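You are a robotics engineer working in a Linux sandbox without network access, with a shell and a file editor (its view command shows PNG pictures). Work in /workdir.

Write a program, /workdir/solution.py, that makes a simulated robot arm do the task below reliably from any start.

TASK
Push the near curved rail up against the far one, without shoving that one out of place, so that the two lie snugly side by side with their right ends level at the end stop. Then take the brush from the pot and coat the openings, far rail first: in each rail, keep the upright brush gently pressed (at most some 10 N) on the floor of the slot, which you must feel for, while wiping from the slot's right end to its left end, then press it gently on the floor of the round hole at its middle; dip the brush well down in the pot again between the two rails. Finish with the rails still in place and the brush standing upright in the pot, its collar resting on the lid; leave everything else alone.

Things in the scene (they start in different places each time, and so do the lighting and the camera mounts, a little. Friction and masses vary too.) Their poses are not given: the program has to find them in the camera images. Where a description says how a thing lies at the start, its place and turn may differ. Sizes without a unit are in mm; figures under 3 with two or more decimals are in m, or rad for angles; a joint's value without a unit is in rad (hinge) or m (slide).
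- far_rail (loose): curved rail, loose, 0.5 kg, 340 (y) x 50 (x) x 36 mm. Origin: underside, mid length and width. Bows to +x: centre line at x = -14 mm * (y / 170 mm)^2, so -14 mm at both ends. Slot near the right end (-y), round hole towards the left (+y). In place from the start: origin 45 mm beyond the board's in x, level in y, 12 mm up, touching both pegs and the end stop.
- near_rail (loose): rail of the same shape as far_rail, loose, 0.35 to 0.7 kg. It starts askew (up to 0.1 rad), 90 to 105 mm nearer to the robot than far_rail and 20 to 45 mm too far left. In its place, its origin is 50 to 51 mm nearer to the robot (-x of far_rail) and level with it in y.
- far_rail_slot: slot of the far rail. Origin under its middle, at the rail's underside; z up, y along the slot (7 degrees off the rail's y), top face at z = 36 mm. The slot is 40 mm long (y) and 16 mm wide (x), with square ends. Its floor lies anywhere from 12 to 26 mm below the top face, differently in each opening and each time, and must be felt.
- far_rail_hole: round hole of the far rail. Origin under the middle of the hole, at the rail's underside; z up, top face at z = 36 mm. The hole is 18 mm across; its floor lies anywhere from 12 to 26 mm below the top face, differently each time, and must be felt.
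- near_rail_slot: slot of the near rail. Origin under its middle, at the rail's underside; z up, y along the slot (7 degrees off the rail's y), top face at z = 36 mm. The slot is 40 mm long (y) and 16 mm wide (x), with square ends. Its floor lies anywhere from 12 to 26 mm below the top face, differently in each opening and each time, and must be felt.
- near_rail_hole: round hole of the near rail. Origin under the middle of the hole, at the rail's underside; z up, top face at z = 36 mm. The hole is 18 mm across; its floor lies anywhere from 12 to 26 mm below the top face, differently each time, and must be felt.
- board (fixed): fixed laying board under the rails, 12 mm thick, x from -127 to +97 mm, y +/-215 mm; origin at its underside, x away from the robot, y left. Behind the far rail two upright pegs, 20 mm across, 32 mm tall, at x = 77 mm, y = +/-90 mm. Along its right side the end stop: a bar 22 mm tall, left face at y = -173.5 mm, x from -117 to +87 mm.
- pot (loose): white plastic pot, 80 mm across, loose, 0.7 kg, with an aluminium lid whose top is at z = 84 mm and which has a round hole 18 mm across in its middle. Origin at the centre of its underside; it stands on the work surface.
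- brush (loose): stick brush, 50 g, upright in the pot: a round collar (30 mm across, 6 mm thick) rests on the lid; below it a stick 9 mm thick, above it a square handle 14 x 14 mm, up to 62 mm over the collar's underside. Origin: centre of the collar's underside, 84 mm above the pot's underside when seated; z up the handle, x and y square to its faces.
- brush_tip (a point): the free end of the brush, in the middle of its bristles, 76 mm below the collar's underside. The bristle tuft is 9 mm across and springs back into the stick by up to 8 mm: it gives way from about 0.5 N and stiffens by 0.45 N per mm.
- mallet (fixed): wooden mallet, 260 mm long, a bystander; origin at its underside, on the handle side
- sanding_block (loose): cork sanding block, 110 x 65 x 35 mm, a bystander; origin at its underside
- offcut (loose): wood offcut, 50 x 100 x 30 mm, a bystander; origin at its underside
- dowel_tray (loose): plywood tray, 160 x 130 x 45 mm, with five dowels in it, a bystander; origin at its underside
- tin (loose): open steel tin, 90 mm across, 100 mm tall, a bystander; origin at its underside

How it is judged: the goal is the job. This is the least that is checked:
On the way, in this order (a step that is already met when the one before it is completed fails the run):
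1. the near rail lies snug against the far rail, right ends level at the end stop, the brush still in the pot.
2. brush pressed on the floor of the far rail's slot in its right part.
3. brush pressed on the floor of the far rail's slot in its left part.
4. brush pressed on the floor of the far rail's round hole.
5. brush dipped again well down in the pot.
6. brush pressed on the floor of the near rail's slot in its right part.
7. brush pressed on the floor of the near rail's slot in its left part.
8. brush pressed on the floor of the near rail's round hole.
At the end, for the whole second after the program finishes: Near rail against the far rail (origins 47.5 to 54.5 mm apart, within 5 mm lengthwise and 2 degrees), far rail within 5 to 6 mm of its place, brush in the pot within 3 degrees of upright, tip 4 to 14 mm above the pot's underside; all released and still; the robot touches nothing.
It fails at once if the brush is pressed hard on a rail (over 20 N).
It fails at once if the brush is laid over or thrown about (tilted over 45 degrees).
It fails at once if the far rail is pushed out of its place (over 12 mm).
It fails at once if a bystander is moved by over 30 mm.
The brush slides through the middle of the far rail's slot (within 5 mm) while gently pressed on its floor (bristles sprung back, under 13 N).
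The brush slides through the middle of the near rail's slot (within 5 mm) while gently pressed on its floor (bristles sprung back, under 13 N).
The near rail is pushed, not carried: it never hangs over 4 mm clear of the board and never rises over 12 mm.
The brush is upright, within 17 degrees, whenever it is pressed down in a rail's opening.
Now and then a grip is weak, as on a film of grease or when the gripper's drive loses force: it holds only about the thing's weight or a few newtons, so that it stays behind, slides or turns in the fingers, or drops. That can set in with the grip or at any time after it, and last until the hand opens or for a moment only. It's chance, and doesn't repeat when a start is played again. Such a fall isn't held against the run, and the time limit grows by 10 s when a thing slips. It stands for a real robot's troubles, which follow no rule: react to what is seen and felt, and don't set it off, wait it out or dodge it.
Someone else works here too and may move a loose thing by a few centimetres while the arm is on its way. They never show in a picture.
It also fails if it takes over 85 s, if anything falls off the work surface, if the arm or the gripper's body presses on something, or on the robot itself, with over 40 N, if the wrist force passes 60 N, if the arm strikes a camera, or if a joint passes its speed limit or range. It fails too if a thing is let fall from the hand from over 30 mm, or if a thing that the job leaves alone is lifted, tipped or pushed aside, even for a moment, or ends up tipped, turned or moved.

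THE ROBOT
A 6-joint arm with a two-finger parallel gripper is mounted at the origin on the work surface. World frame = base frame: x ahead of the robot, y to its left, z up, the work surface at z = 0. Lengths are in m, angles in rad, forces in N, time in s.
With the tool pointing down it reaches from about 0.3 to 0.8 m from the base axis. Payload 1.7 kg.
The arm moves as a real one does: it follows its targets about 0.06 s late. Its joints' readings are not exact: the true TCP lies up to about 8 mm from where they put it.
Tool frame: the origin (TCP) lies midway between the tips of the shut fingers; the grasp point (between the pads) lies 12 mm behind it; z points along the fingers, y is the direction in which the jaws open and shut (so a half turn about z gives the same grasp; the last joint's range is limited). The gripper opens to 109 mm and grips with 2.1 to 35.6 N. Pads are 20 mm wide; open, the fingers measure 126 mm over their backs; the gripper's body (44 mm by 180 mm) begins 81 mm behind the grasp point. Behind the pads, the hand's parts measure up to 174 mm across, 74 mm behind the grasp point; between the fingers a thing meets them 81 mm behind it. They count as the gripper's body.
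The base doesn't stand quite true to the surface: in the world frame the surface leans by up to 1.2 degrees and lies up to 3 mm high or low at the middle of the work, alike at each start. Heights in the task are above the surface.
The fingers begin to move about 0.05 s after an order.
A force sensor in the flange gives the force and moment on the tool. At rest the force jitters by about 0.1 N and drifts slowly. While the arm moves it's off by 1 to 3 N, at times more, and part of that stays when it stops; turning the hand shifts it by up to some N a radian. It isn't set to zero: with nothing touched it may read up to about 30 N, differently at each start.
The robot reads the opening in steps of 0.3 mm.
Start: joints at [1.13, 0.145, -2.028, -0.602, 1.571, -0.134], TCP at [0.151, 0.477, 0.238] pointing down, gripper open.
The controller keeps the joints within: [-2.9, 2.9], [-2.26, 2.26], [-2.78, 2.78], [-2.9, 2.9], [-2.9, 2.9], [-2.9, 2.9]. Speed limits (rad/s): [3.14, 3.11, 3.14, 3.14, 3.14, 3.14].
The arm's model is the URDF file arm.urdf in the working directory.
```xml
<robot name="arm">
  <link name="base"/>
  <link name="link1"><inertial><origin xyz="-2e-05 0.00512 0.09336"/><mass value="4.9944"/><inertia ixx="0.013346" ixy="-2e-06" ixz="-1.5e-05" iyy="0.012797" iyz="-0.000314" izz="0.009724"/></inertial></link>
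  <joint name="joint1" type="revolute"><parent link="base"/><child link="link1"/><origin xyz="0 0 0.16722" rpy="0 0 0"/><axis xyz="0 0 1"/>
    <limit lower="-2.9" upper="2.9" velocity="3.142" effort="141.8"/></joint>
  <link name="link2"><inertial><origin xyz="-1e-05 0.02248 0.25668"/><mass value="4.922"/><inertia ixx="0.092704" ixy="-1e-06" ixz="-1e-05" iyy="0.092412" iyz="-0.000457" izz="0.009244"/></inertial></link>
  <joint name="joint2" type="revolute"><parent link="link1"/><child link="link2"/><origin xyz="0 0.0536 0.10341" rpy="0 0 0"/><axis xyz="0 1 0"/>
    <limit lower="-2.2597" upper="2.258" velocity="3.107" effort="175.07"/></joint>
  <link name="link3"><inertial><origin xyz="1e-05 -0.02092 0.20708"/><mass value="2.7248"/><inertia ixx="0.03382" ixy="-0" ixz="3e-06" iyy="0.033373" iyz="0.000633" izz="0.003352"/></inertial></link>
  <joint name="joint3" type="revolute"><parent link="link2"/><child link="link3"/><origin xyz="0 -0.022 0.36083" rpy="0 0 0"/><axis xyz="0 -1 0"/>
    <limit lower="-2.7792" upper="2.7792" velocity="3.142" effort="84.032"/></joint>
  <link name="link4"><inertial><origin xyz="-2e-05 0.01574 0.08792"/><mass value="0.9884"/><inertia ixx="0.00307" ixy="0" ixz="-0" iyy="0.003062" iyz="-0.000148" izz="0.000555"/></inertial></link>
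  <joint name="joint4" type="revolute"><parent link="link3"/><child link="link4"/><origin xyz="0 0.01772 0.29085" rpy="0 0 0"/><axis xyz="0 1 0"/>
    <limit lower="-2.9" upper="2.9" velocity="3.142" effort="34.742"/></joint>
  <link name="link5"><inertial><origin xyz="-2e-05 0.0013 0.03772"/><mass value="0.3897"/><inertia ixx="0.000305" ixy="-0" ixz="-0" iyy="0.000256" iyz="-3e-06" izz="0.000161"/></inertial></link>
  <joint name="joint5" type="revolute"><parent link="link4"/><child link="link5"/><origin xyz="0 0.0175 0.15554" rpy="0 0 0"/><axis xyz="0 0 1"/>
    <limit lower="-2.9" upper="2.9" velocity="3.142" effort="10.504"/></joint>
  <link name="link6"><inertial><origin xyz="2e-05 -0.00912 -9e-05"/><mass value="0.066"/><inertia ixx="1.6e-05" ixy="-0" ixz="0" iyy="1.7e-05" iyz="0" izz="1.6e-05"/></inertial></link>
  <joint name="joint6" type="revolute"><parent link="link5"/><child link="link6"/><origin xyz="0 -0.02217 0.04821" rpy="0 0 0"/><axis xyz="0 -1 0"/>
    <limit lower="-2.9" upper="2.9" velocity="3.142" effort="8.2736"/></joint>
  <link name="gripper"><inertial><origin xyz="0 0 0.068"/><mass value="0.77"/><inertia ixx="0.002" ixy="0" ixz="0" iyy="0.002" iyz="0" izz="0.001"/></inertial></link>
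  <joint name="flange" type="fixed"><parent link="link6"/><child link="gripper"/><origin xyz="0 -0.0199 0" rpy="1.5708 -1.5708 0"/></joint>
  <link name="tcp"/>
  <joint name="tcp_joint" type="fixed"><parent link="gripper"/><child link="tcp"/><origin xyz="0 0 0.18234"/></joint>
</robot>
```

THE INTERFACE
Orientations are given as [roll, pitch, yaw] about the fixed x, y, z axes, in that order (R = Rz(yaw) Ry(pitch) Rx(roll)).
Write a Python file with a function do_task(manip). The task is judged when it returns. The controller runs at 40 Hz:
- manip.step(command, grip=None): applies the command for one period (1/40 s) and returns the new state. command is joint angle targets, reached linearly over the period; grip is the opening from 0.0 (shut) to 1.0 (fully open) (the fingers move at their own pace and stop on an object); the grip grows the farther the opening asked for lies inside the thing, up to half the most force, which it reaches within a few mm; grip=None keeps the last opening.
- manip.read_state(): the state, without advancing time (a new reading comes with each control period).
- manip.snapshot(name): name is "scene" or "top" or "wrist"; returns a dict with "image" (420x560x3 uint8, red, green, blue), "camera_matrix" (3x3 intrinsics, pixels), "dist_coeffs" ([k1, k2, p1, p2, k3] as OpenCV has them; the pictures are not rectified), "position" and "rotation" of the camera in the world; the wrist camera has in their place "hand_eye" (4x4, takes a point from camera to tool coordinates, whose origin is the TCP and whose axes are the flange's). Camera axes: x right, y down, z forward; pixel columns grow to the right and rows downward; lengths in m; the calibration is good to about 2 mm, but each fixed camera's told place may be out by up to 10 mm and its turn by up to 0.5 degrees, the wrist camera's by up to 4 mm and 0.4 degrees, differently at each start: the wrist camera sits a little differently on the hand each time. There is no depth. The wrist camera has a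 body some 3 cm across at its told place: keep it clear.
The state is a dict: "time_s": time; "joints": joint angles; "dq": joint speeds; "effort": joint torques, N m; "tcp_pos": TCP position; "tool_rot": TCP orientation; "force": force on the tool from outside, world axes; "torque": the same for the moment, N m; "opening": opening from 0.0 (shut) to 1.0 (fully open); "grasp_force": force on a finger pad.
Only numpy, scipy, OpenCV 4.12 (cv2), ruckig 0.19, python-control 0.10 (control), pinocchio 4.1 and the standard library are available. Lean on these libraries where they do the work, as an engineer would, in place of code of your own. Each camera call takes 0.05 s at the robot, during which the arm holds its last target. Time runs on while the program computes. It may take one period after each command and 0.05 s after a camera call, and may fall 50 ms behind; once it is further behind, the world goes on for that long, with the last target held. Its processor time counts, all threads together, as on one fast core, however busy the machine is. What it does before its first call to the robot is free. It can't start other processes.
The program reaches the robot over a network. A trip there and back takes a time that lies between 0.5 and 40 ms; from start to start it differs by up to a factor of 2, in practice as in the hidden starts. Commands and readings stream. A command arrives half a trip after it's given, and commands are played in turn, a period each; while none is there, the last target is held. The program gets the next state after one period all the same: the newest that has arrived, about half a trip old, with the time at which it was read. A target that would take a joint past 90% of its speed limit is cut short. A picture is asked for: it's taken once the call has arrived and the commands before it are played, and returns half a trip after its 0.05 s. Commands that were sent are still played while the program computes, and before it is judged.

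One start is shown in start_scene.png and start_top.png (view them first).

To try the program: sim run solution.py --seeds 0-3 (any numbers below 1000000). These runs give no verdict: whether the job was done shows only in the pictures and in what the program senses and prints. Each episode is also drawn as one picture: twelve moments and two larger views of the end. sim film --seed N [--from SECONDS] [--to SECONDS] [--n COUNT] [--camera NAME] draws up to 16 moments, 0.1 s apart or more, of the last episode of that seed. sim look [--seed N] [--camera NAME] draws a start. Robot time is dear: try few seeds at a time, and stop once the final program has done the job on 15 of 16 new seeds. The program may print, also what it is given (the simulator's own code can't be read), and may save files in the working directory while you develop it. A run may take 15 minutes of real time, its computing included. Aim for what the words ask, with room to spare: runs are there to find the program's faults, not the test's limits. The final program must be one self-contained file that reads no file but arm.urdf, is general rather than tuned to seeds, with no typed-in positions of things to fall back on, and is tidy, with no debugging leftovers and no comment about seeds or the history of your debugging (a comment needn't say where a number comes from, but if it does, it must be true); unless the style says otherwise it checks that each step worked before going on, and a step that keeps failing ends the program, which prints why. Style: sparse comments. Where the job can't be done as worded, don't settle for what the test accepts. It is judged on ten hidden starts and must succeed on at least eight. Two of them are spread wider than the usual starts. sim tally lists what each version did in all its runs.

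View /workdir/start_scene.png

View /workdir/start_top.png

```bash
cd /workdir; ls -la; sim --help; sim run --help; sim look --help; sim film --help; nproc; python -V
```

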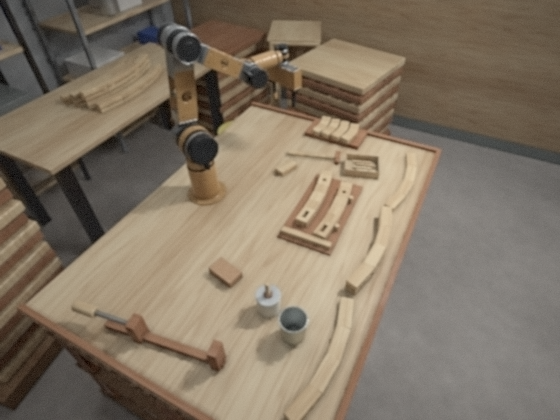

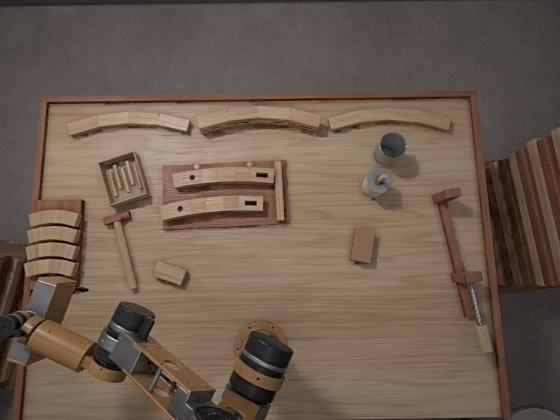

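```text
total 636
drwxr-xr-x  3 agent agent   4096 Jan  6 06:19 .
drwxr-xr-x 23 root  root    4096 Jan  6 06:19 ..
-rw-r--r--  1 agent agent   3046 Jan  1  1970 arm.urdf
drwxr-xr-x  2 agent agent   4096 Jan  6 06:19 pics
-rw-r--r--  1 agent agent 321168 Jan  1  1970 start_scene.png
-rw-r--r--  1 agent agent 309606 Jan  1  1970 start_top.png
usage: sim [-h] {run,look,film,tally} ...

positional arguments:
  {run,look,film,tally}

options:
  -h, --help            show this help message and exit
usage: sim run [-h] [--seeds SEEDS] [--film] program

positional arguments:
  program

options:
  -h, --help     show this help message and exit
  --seeds SEEDS
  --film
usage: sim look [-h] [--seed SEED] [--camera CAMERA]

options:
  -h, --help       show this help message and exit
  --seed SEED
  --camera CAMERA
usage: sim film [-h] [--seed SEED] [--from START] [--to STOP] [--n N]
                [--camera CAMERA]

options:
  -h, --help       show this help message and exit
  --seed SEED
  --from START
  --to STOP
  --n N
  --camera CAMERA
4
Python 3.13.15
```

```bash
cd /workdir; cat > probe.py <<'E'
import numpy as np, cv2, pickle
def do_task(m):
    np.set_printoptions(precision=4,suppress=True)
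    print(m.read_state())
    for n in ("scene","top","wrist"):
        s=m.snapshot(n)
        print(n,{k:v for k,v in s.items() if k!='image'})
        cv2.imwrite(f"p_{n}.png",s['image'][...,::-1])
E
sim run probe.py --seeds 0; ls . pics; for s in 1 2 3 4 5 6; do sim look --seed $s --camera top; done
```

```text
seed 0: ran (1.48 s)
  peaks (forces smoothed over 0.04 s; joint_speed as a share of its limit): {'wrist_N': 0.07, 'joint_speed': 0.0}
  printed:
    {'time_s': 0.0, 'joints': array([ 1.13  ,  0.1456, -2.0291, -0.6019,  1.5708, -0.134 ]), 'dq': array([ 0.0009, -0.0005, -0.0019, -0.001 , -0.0016,  0.    ]), 'effort': array([  0.1338, -24.1883,  13.0499,  -3.1889,   0.0025,   0.0039]), 'tcp_pos': array([0.1508, 0.4762, 0.2377]), 'tool_rot': array([-3.1413,  0.002 ,  1.264 ]), 'force': array([ 2.7779,  4.6748, -7.7879]), 'torque': array([ 0.1155, -0.1565, -0.0517]), 'grasp_force': 0.0, 'opening': 1.001093951093951}
    scene {'camera_matrix': array([[373.8438,   0.    , 284.0686],
           [  0.    , 373.8438, 208.7391],
           [  0.    ,   0.    ,   1.    ]]), 'dist_coeffs': array([0.0002, 0.    , 0.    , 0.    , 0.    ]), 'position': array([ 0.8766, -0.9408,  1.1441]), 'rotation': array([-2.3725, -0.004 ,  0.474 ])}
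    top {'camera_matrix': array([[357.8795,   0.    , 274.2398],
           [  0.    , 357.8795, 219.395 ],
           [  0.    ,   0.    ,   1.    ]]), 'dist_coeffs': array([0.0005, 0.    , 0.    , 0.    , 0.    ]), 'position': array([ 0.2104, -0.0326,  1.2029]), 'rotation': array([-2.9514, -0.0051, -1.581 ])}
    wrist {'camera_matrix': array([[449.4406,   0.    , 279.6629],
           [  0.    , 449.4406, 212.0229],
           [  0.    ,   0.    ,   1.    ]]), 'dist_coeffs': array([-0.1371,  0.    ,  0.    ,  0.    ,  0.    ]), 'hand_eye': array([[ 0.0001, -0.965 , -0.2621,  0.075 ],
           [ 1.    ,  0.0001, -0.0001, -0.0087],
           [ 0.0001, -0.2621,  0.965 , -0.1627],
           [ 0.    ,  0.    ,  0.    ,  1.    ]])}
1 run
.:
arm.urdf
p_scene.png
p_top.png
p_wrist.png
pics
probe.py
start_scene.png
start_top.png

pics:
picture: /workdir/pics/look_1.png
picture: /workdir/pics/look_2.png
picture: /workdir/pics/look_3.png
picture: /workdir/pics/look_4.png
picture: /workdir/pics/look_5.png
picture: /workdir/pics/look_6.png
```

```bash
cd /workdir; python -c "
import cv2,numpy as np
ims=[cv2.imread(f'pics/look_{i}.png') for i in range(1,7)]
print(ims[0].shape)
cv2.imwrite('m.png',np.vstack([np.hstack(ims[:3]),np.hstack(ims[3:])]))
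a=cv2.imread('p_top.png');cv2.imwrite('z.png',cv2.resize(a[100:300,80:440],None,fx=4,fy=4,interpolation=cv2.INTER_CUBIC))"
```

View /workdir/m.png

View /workdir/z.png

View /workdir/p_wrist.png

```text
(420, 560, 3)
```

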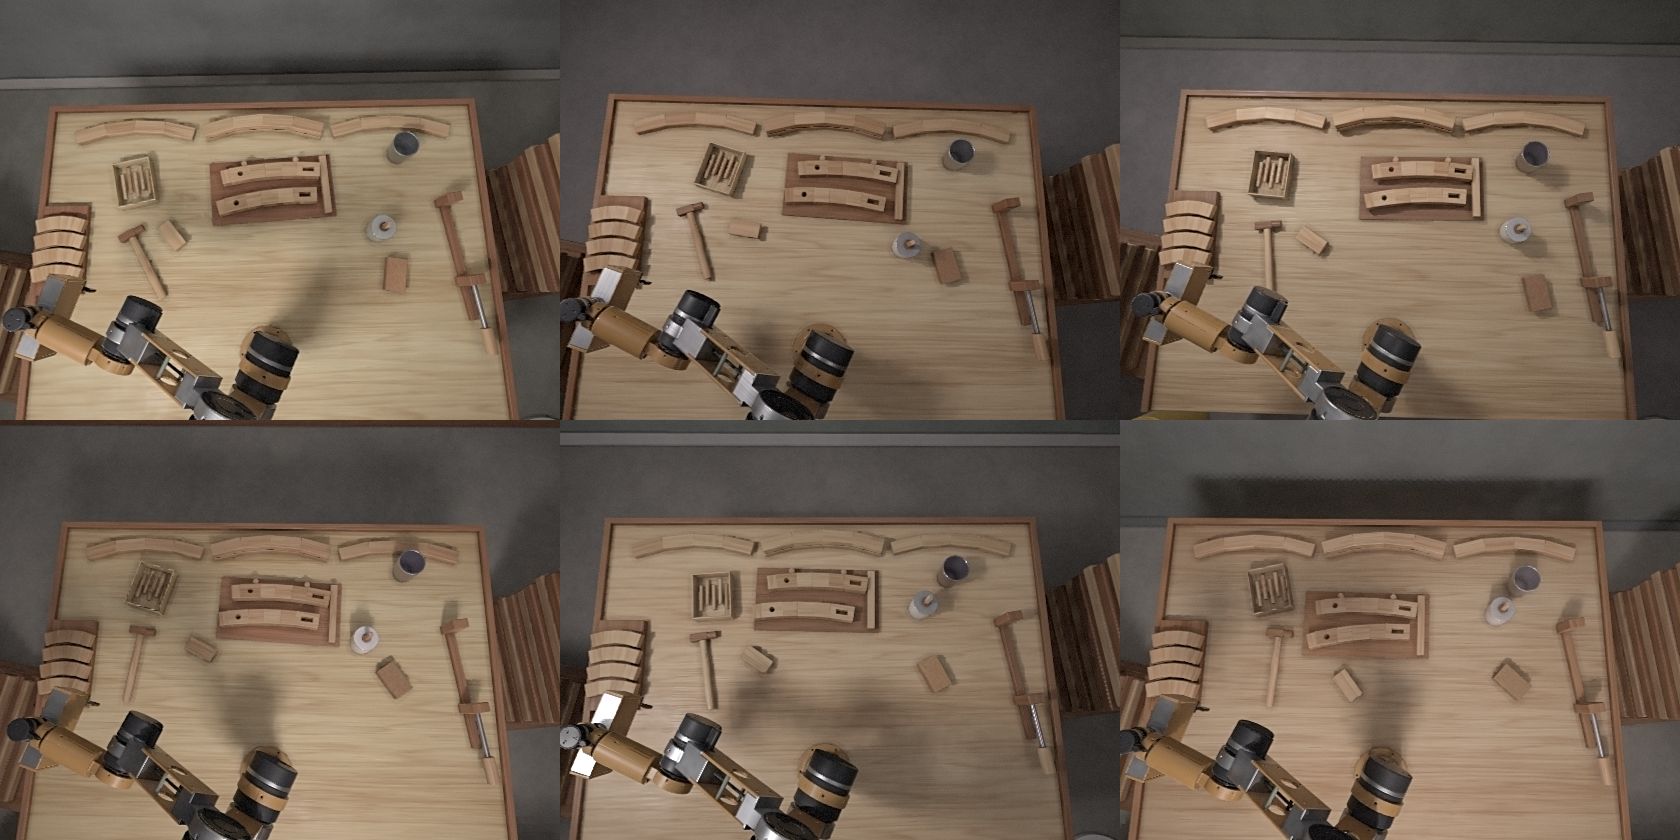

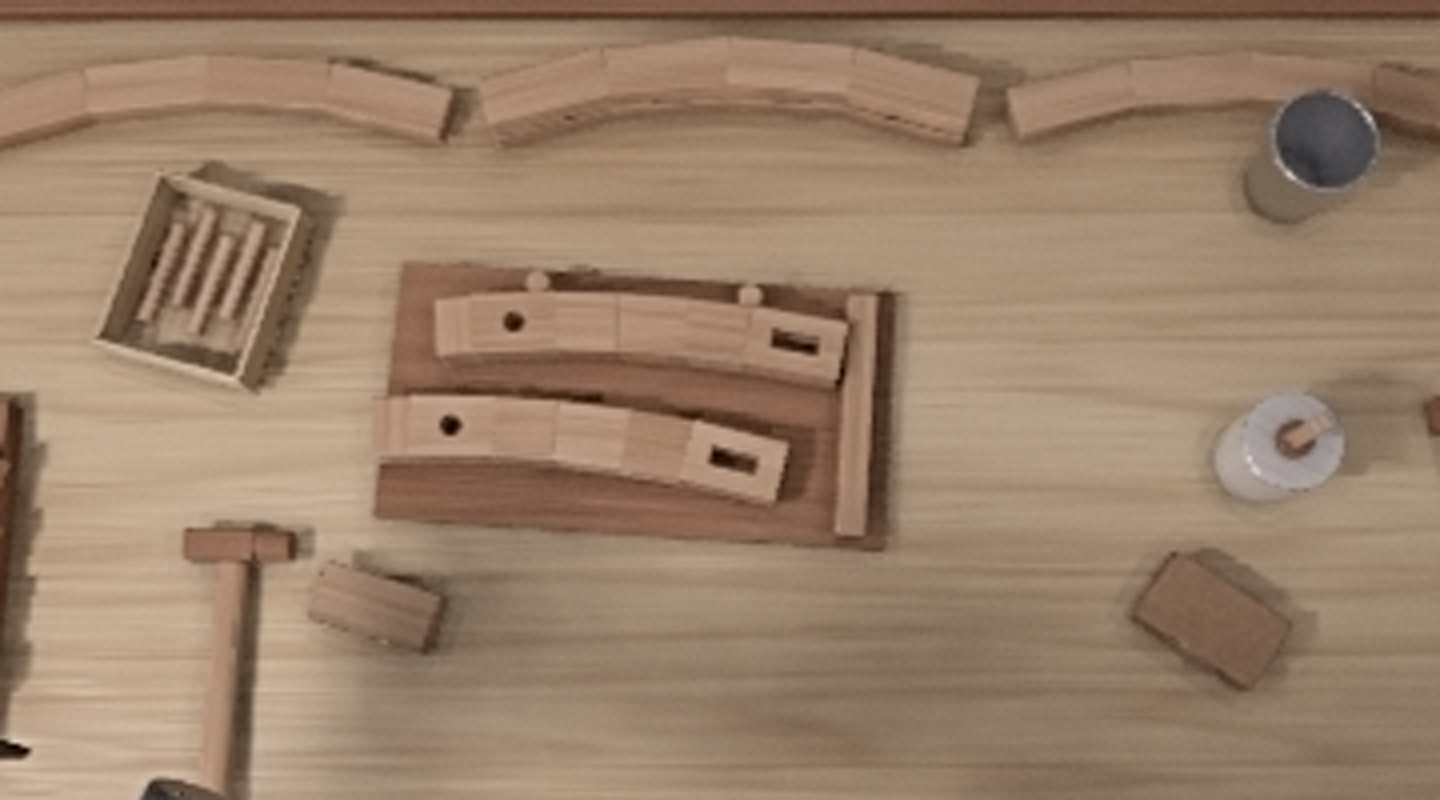

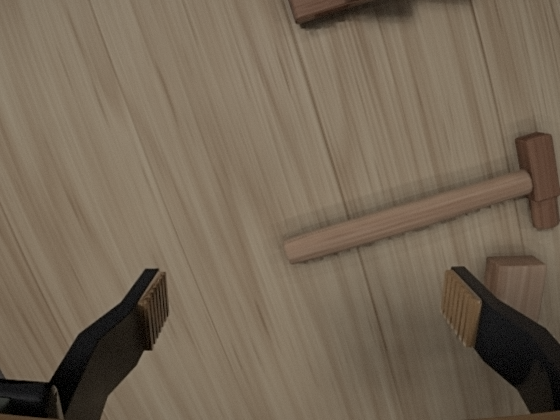

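```bash
cd /workdir; for s in 7 8 9 10 11 12 13 14 15 16 17 18; do sim look --seed $s --camera top >/dev/null; done
cat > t0.py <<'E'
import cv2,numpy as np
from scipy.spatial.transform import Rotation as Ro
K=np.array([[357.88,0,274.24],[0,357.88,219.4],[0,0,1]]);p=np.array([0.2104,-0.0326,1.2029]);R=Ro.from_euler('xyz',[-2.9514,-0.0051,-1.581]).as_matrix()
def pt(u,v,z):
    d=R@np.linalg.solve(K,[u,v,1]);return p+d*(z-p[2])/d[2]
for u,v,z in [(514,321,.048),(795,342,.048),(451,425,.048),(733,460,.048),(1295,440,.084)]:
    print(pt((u+.5)/4-.5+80,(v+.5)/4-.5+100,z))
ims=[cv2.imread(f'pics/look_{i}.png')[80:330] for i in range(7,19)]
cv2.imwrite('m.png',np.vstack([np.hstack(ims[i:i+3]) for i in range(0,12,3)]))
E
python t0.py
```

View /workdir/m.png

```text
[0.56973032 0.17963802 0.048     ]
[ 0.54940873 -0.05579572  0.048     ]
[0.48070747 0.22945487 0.048     ]
[ 0.4490356  -0.00348346  0.048     ]
[ 0.45384509 -0.45492701  0.084     ]
```

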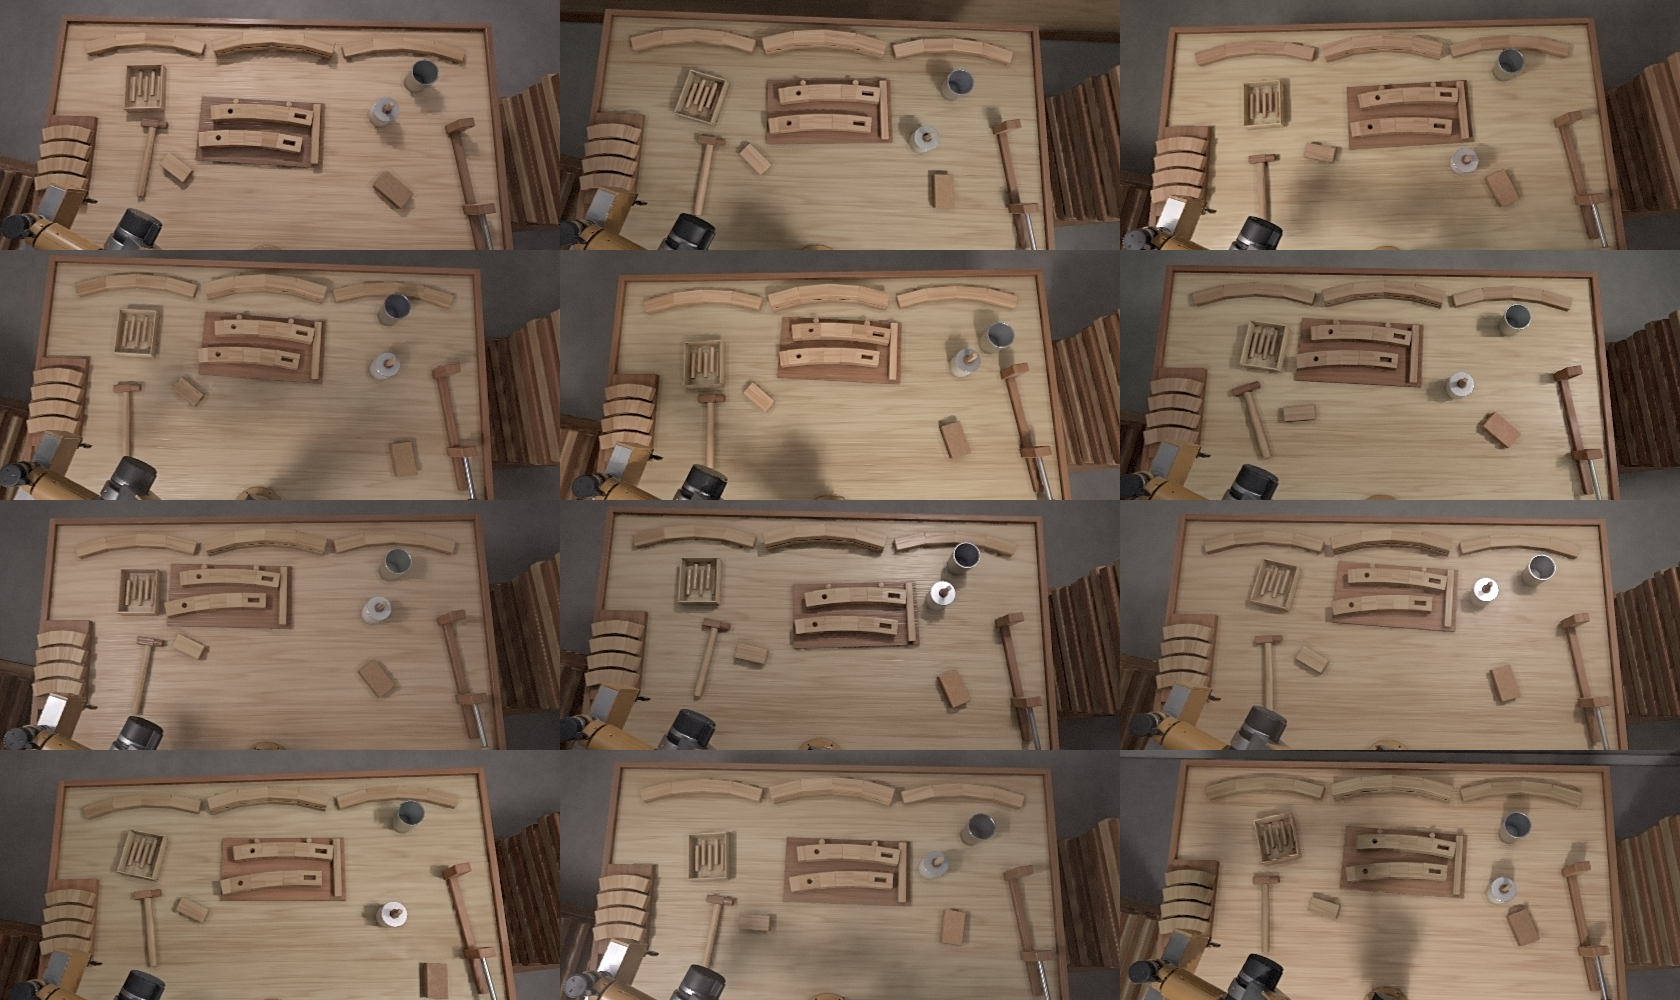

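```bash
cd /workdir; mkdir -p logs; cat > harness.py <<'E'

import pickle as _pk, time as _tm, os as _os
class _Log:
    def __init__(s,m): s.m=m; s.states=[]; s.snaps=[]; s.last=m.read_state()
    def step(s,q,grip=None):
        st=s.m.step(q,grip); s.last=st; s.states.append(dict(st,cmd=np.array(q),grip=grip)); return st
    def read_state(s): return s.m.read_state()
    def snapshot(s,n):
        r=s.m.snapshot(n); s.snaps.append(dict(r,name=n,state=s.m.read_state())); return r
_inner=do_task
def do_task(manip):
    L=_Log(manip)
    try: _inner(L)
    finally:
        f=f"/workdir/logs/{int(_tm.time()*1000)%10**9}.pk"
        _pk.dump((L.states,L.snaps),open(f,'wb')); print("log",f,"t",round(L.last['time_s'],1))
E
cat > ex1.py <<'E'
import numpy as np, pinocchio as pin
from scipy.spatial.transform import Rotation as Ro
M=pin.buildModelFromUrdf("arm.urdf");D=M.createData();F=M.getFrameId("tcp")
def down(y): return Ro.from_euler('xyz',[np.pi,0,y]).as_matrix()
def ik(q,p,R):
    for _ in range(6):
        pin.framesForwardKinematics(M,D,q);T=D.oMf[F]
        e=np.r_[p-T.translation,pin.log3(R@T.rotation.T)]
        if abs(e).max()<1e-6:break
        q=q+np.linalg.solve(pin.computeFrameJacobian(M,D,q,F,pin.LOCAL_WORLD_ALIGNED),e)
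    return q
def do_task(m):
    s=m.read_state();S=dict(q=s['joints'].copy(),x=np.r_[s['tcp_pos'],s['tool_rot'][2]])
    def go(x,T,g=None,shot=True):
        x=np.array(x);x0=S['x'];n=int(T*40)
        for i in range(1,n+1):
            t=i/n;y=x0+(x-x0)*(10*t**3-15*t**4+6*t**5);S['q']=ik(S['q'],y[:3],down(y[3]));m.step(S['q'],g)
        S['x']=x
        for _ in range(12):m.step(S['q'],g)
        if shot:m.snapshot('wrist')
    m.snapshot('top')
    go([.47,.09,.22,0],2)
    go([.47,.09,.22,.6],1)
    go([.47,.09,.22,-.6],1.3)
    go([.47,.09,.22,0],1,0)
    go([.50,.0,.16,0],1,0)
    go([.50,.18,.16,0],1,0)
    go([.47,.09,.24,0],1,.4)
    go([.42,-.455,.24,0],2,1)
    go([.45,-.455,.17,0],1,1)
    go([.45,-.455,.17,-.8],1,1)
    go([.45,-.455,.17,-.8],.5,.4)
    go([.45,-.455,.17,-.8],.5,0)
    go([.45,-.455,.20,-.8],3,0,False)
    go([.45,-.455,.17,-.8],1,0,False)
    go([.45,-.425,.17,-.8],2,0,False)
E
cat ex1.py harness.py > dev.py; sim run dev.py --seeds 0
cat > sheet.py <<'E'
import pickle,sys,cv2,numpy as np,glob,os
f=sys.argv[1] if len(sys.argv)>1 and sys.argv[1]!='-' else max(glob.glob('logs/*.pk'),key=os.path.getmtime)
st,sn=pickle.load(open(f,'rb'))
sn=[(i,s) for i,s in enumerate(sn) if s['name']=='wrist']
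if len(sys.argv)>2: sn=[x for x in sn if x[0] in eval(sys.argv[2])]
ims=[]
for i,s in sn:
    a=s['image'][...,::-1].copy();cv2.putText(a,f"{i} t={s['state']['time_s']:.1f}",(5,20),0,.6,(0,255,255),1);ims.append(a)
c=3 if len(ims)<=12 else 4
while len(ims)%c:ims.append(0*ims[0])
cv2.imwrite('m.png',np.vstack([np.hstack(ims[i:i+c]) for i in range(0,len(ims),c)]))
E
python sheet.py
```

View /workdir/m.png

```text
seed 0: ran (26.02 s, 0.08 s of it while the program computed)
  peaks (forces smoothed over 0.04 s; joint_speed as a share of its limit): {'wrist_N': 0.92, 'joint_speed': 0.54}
  printed:
    log /workdir/logs/216739181.pk t 24.6
seed 0 drawn, picture: /workdir/pics/film_2_0.png
1 run
```

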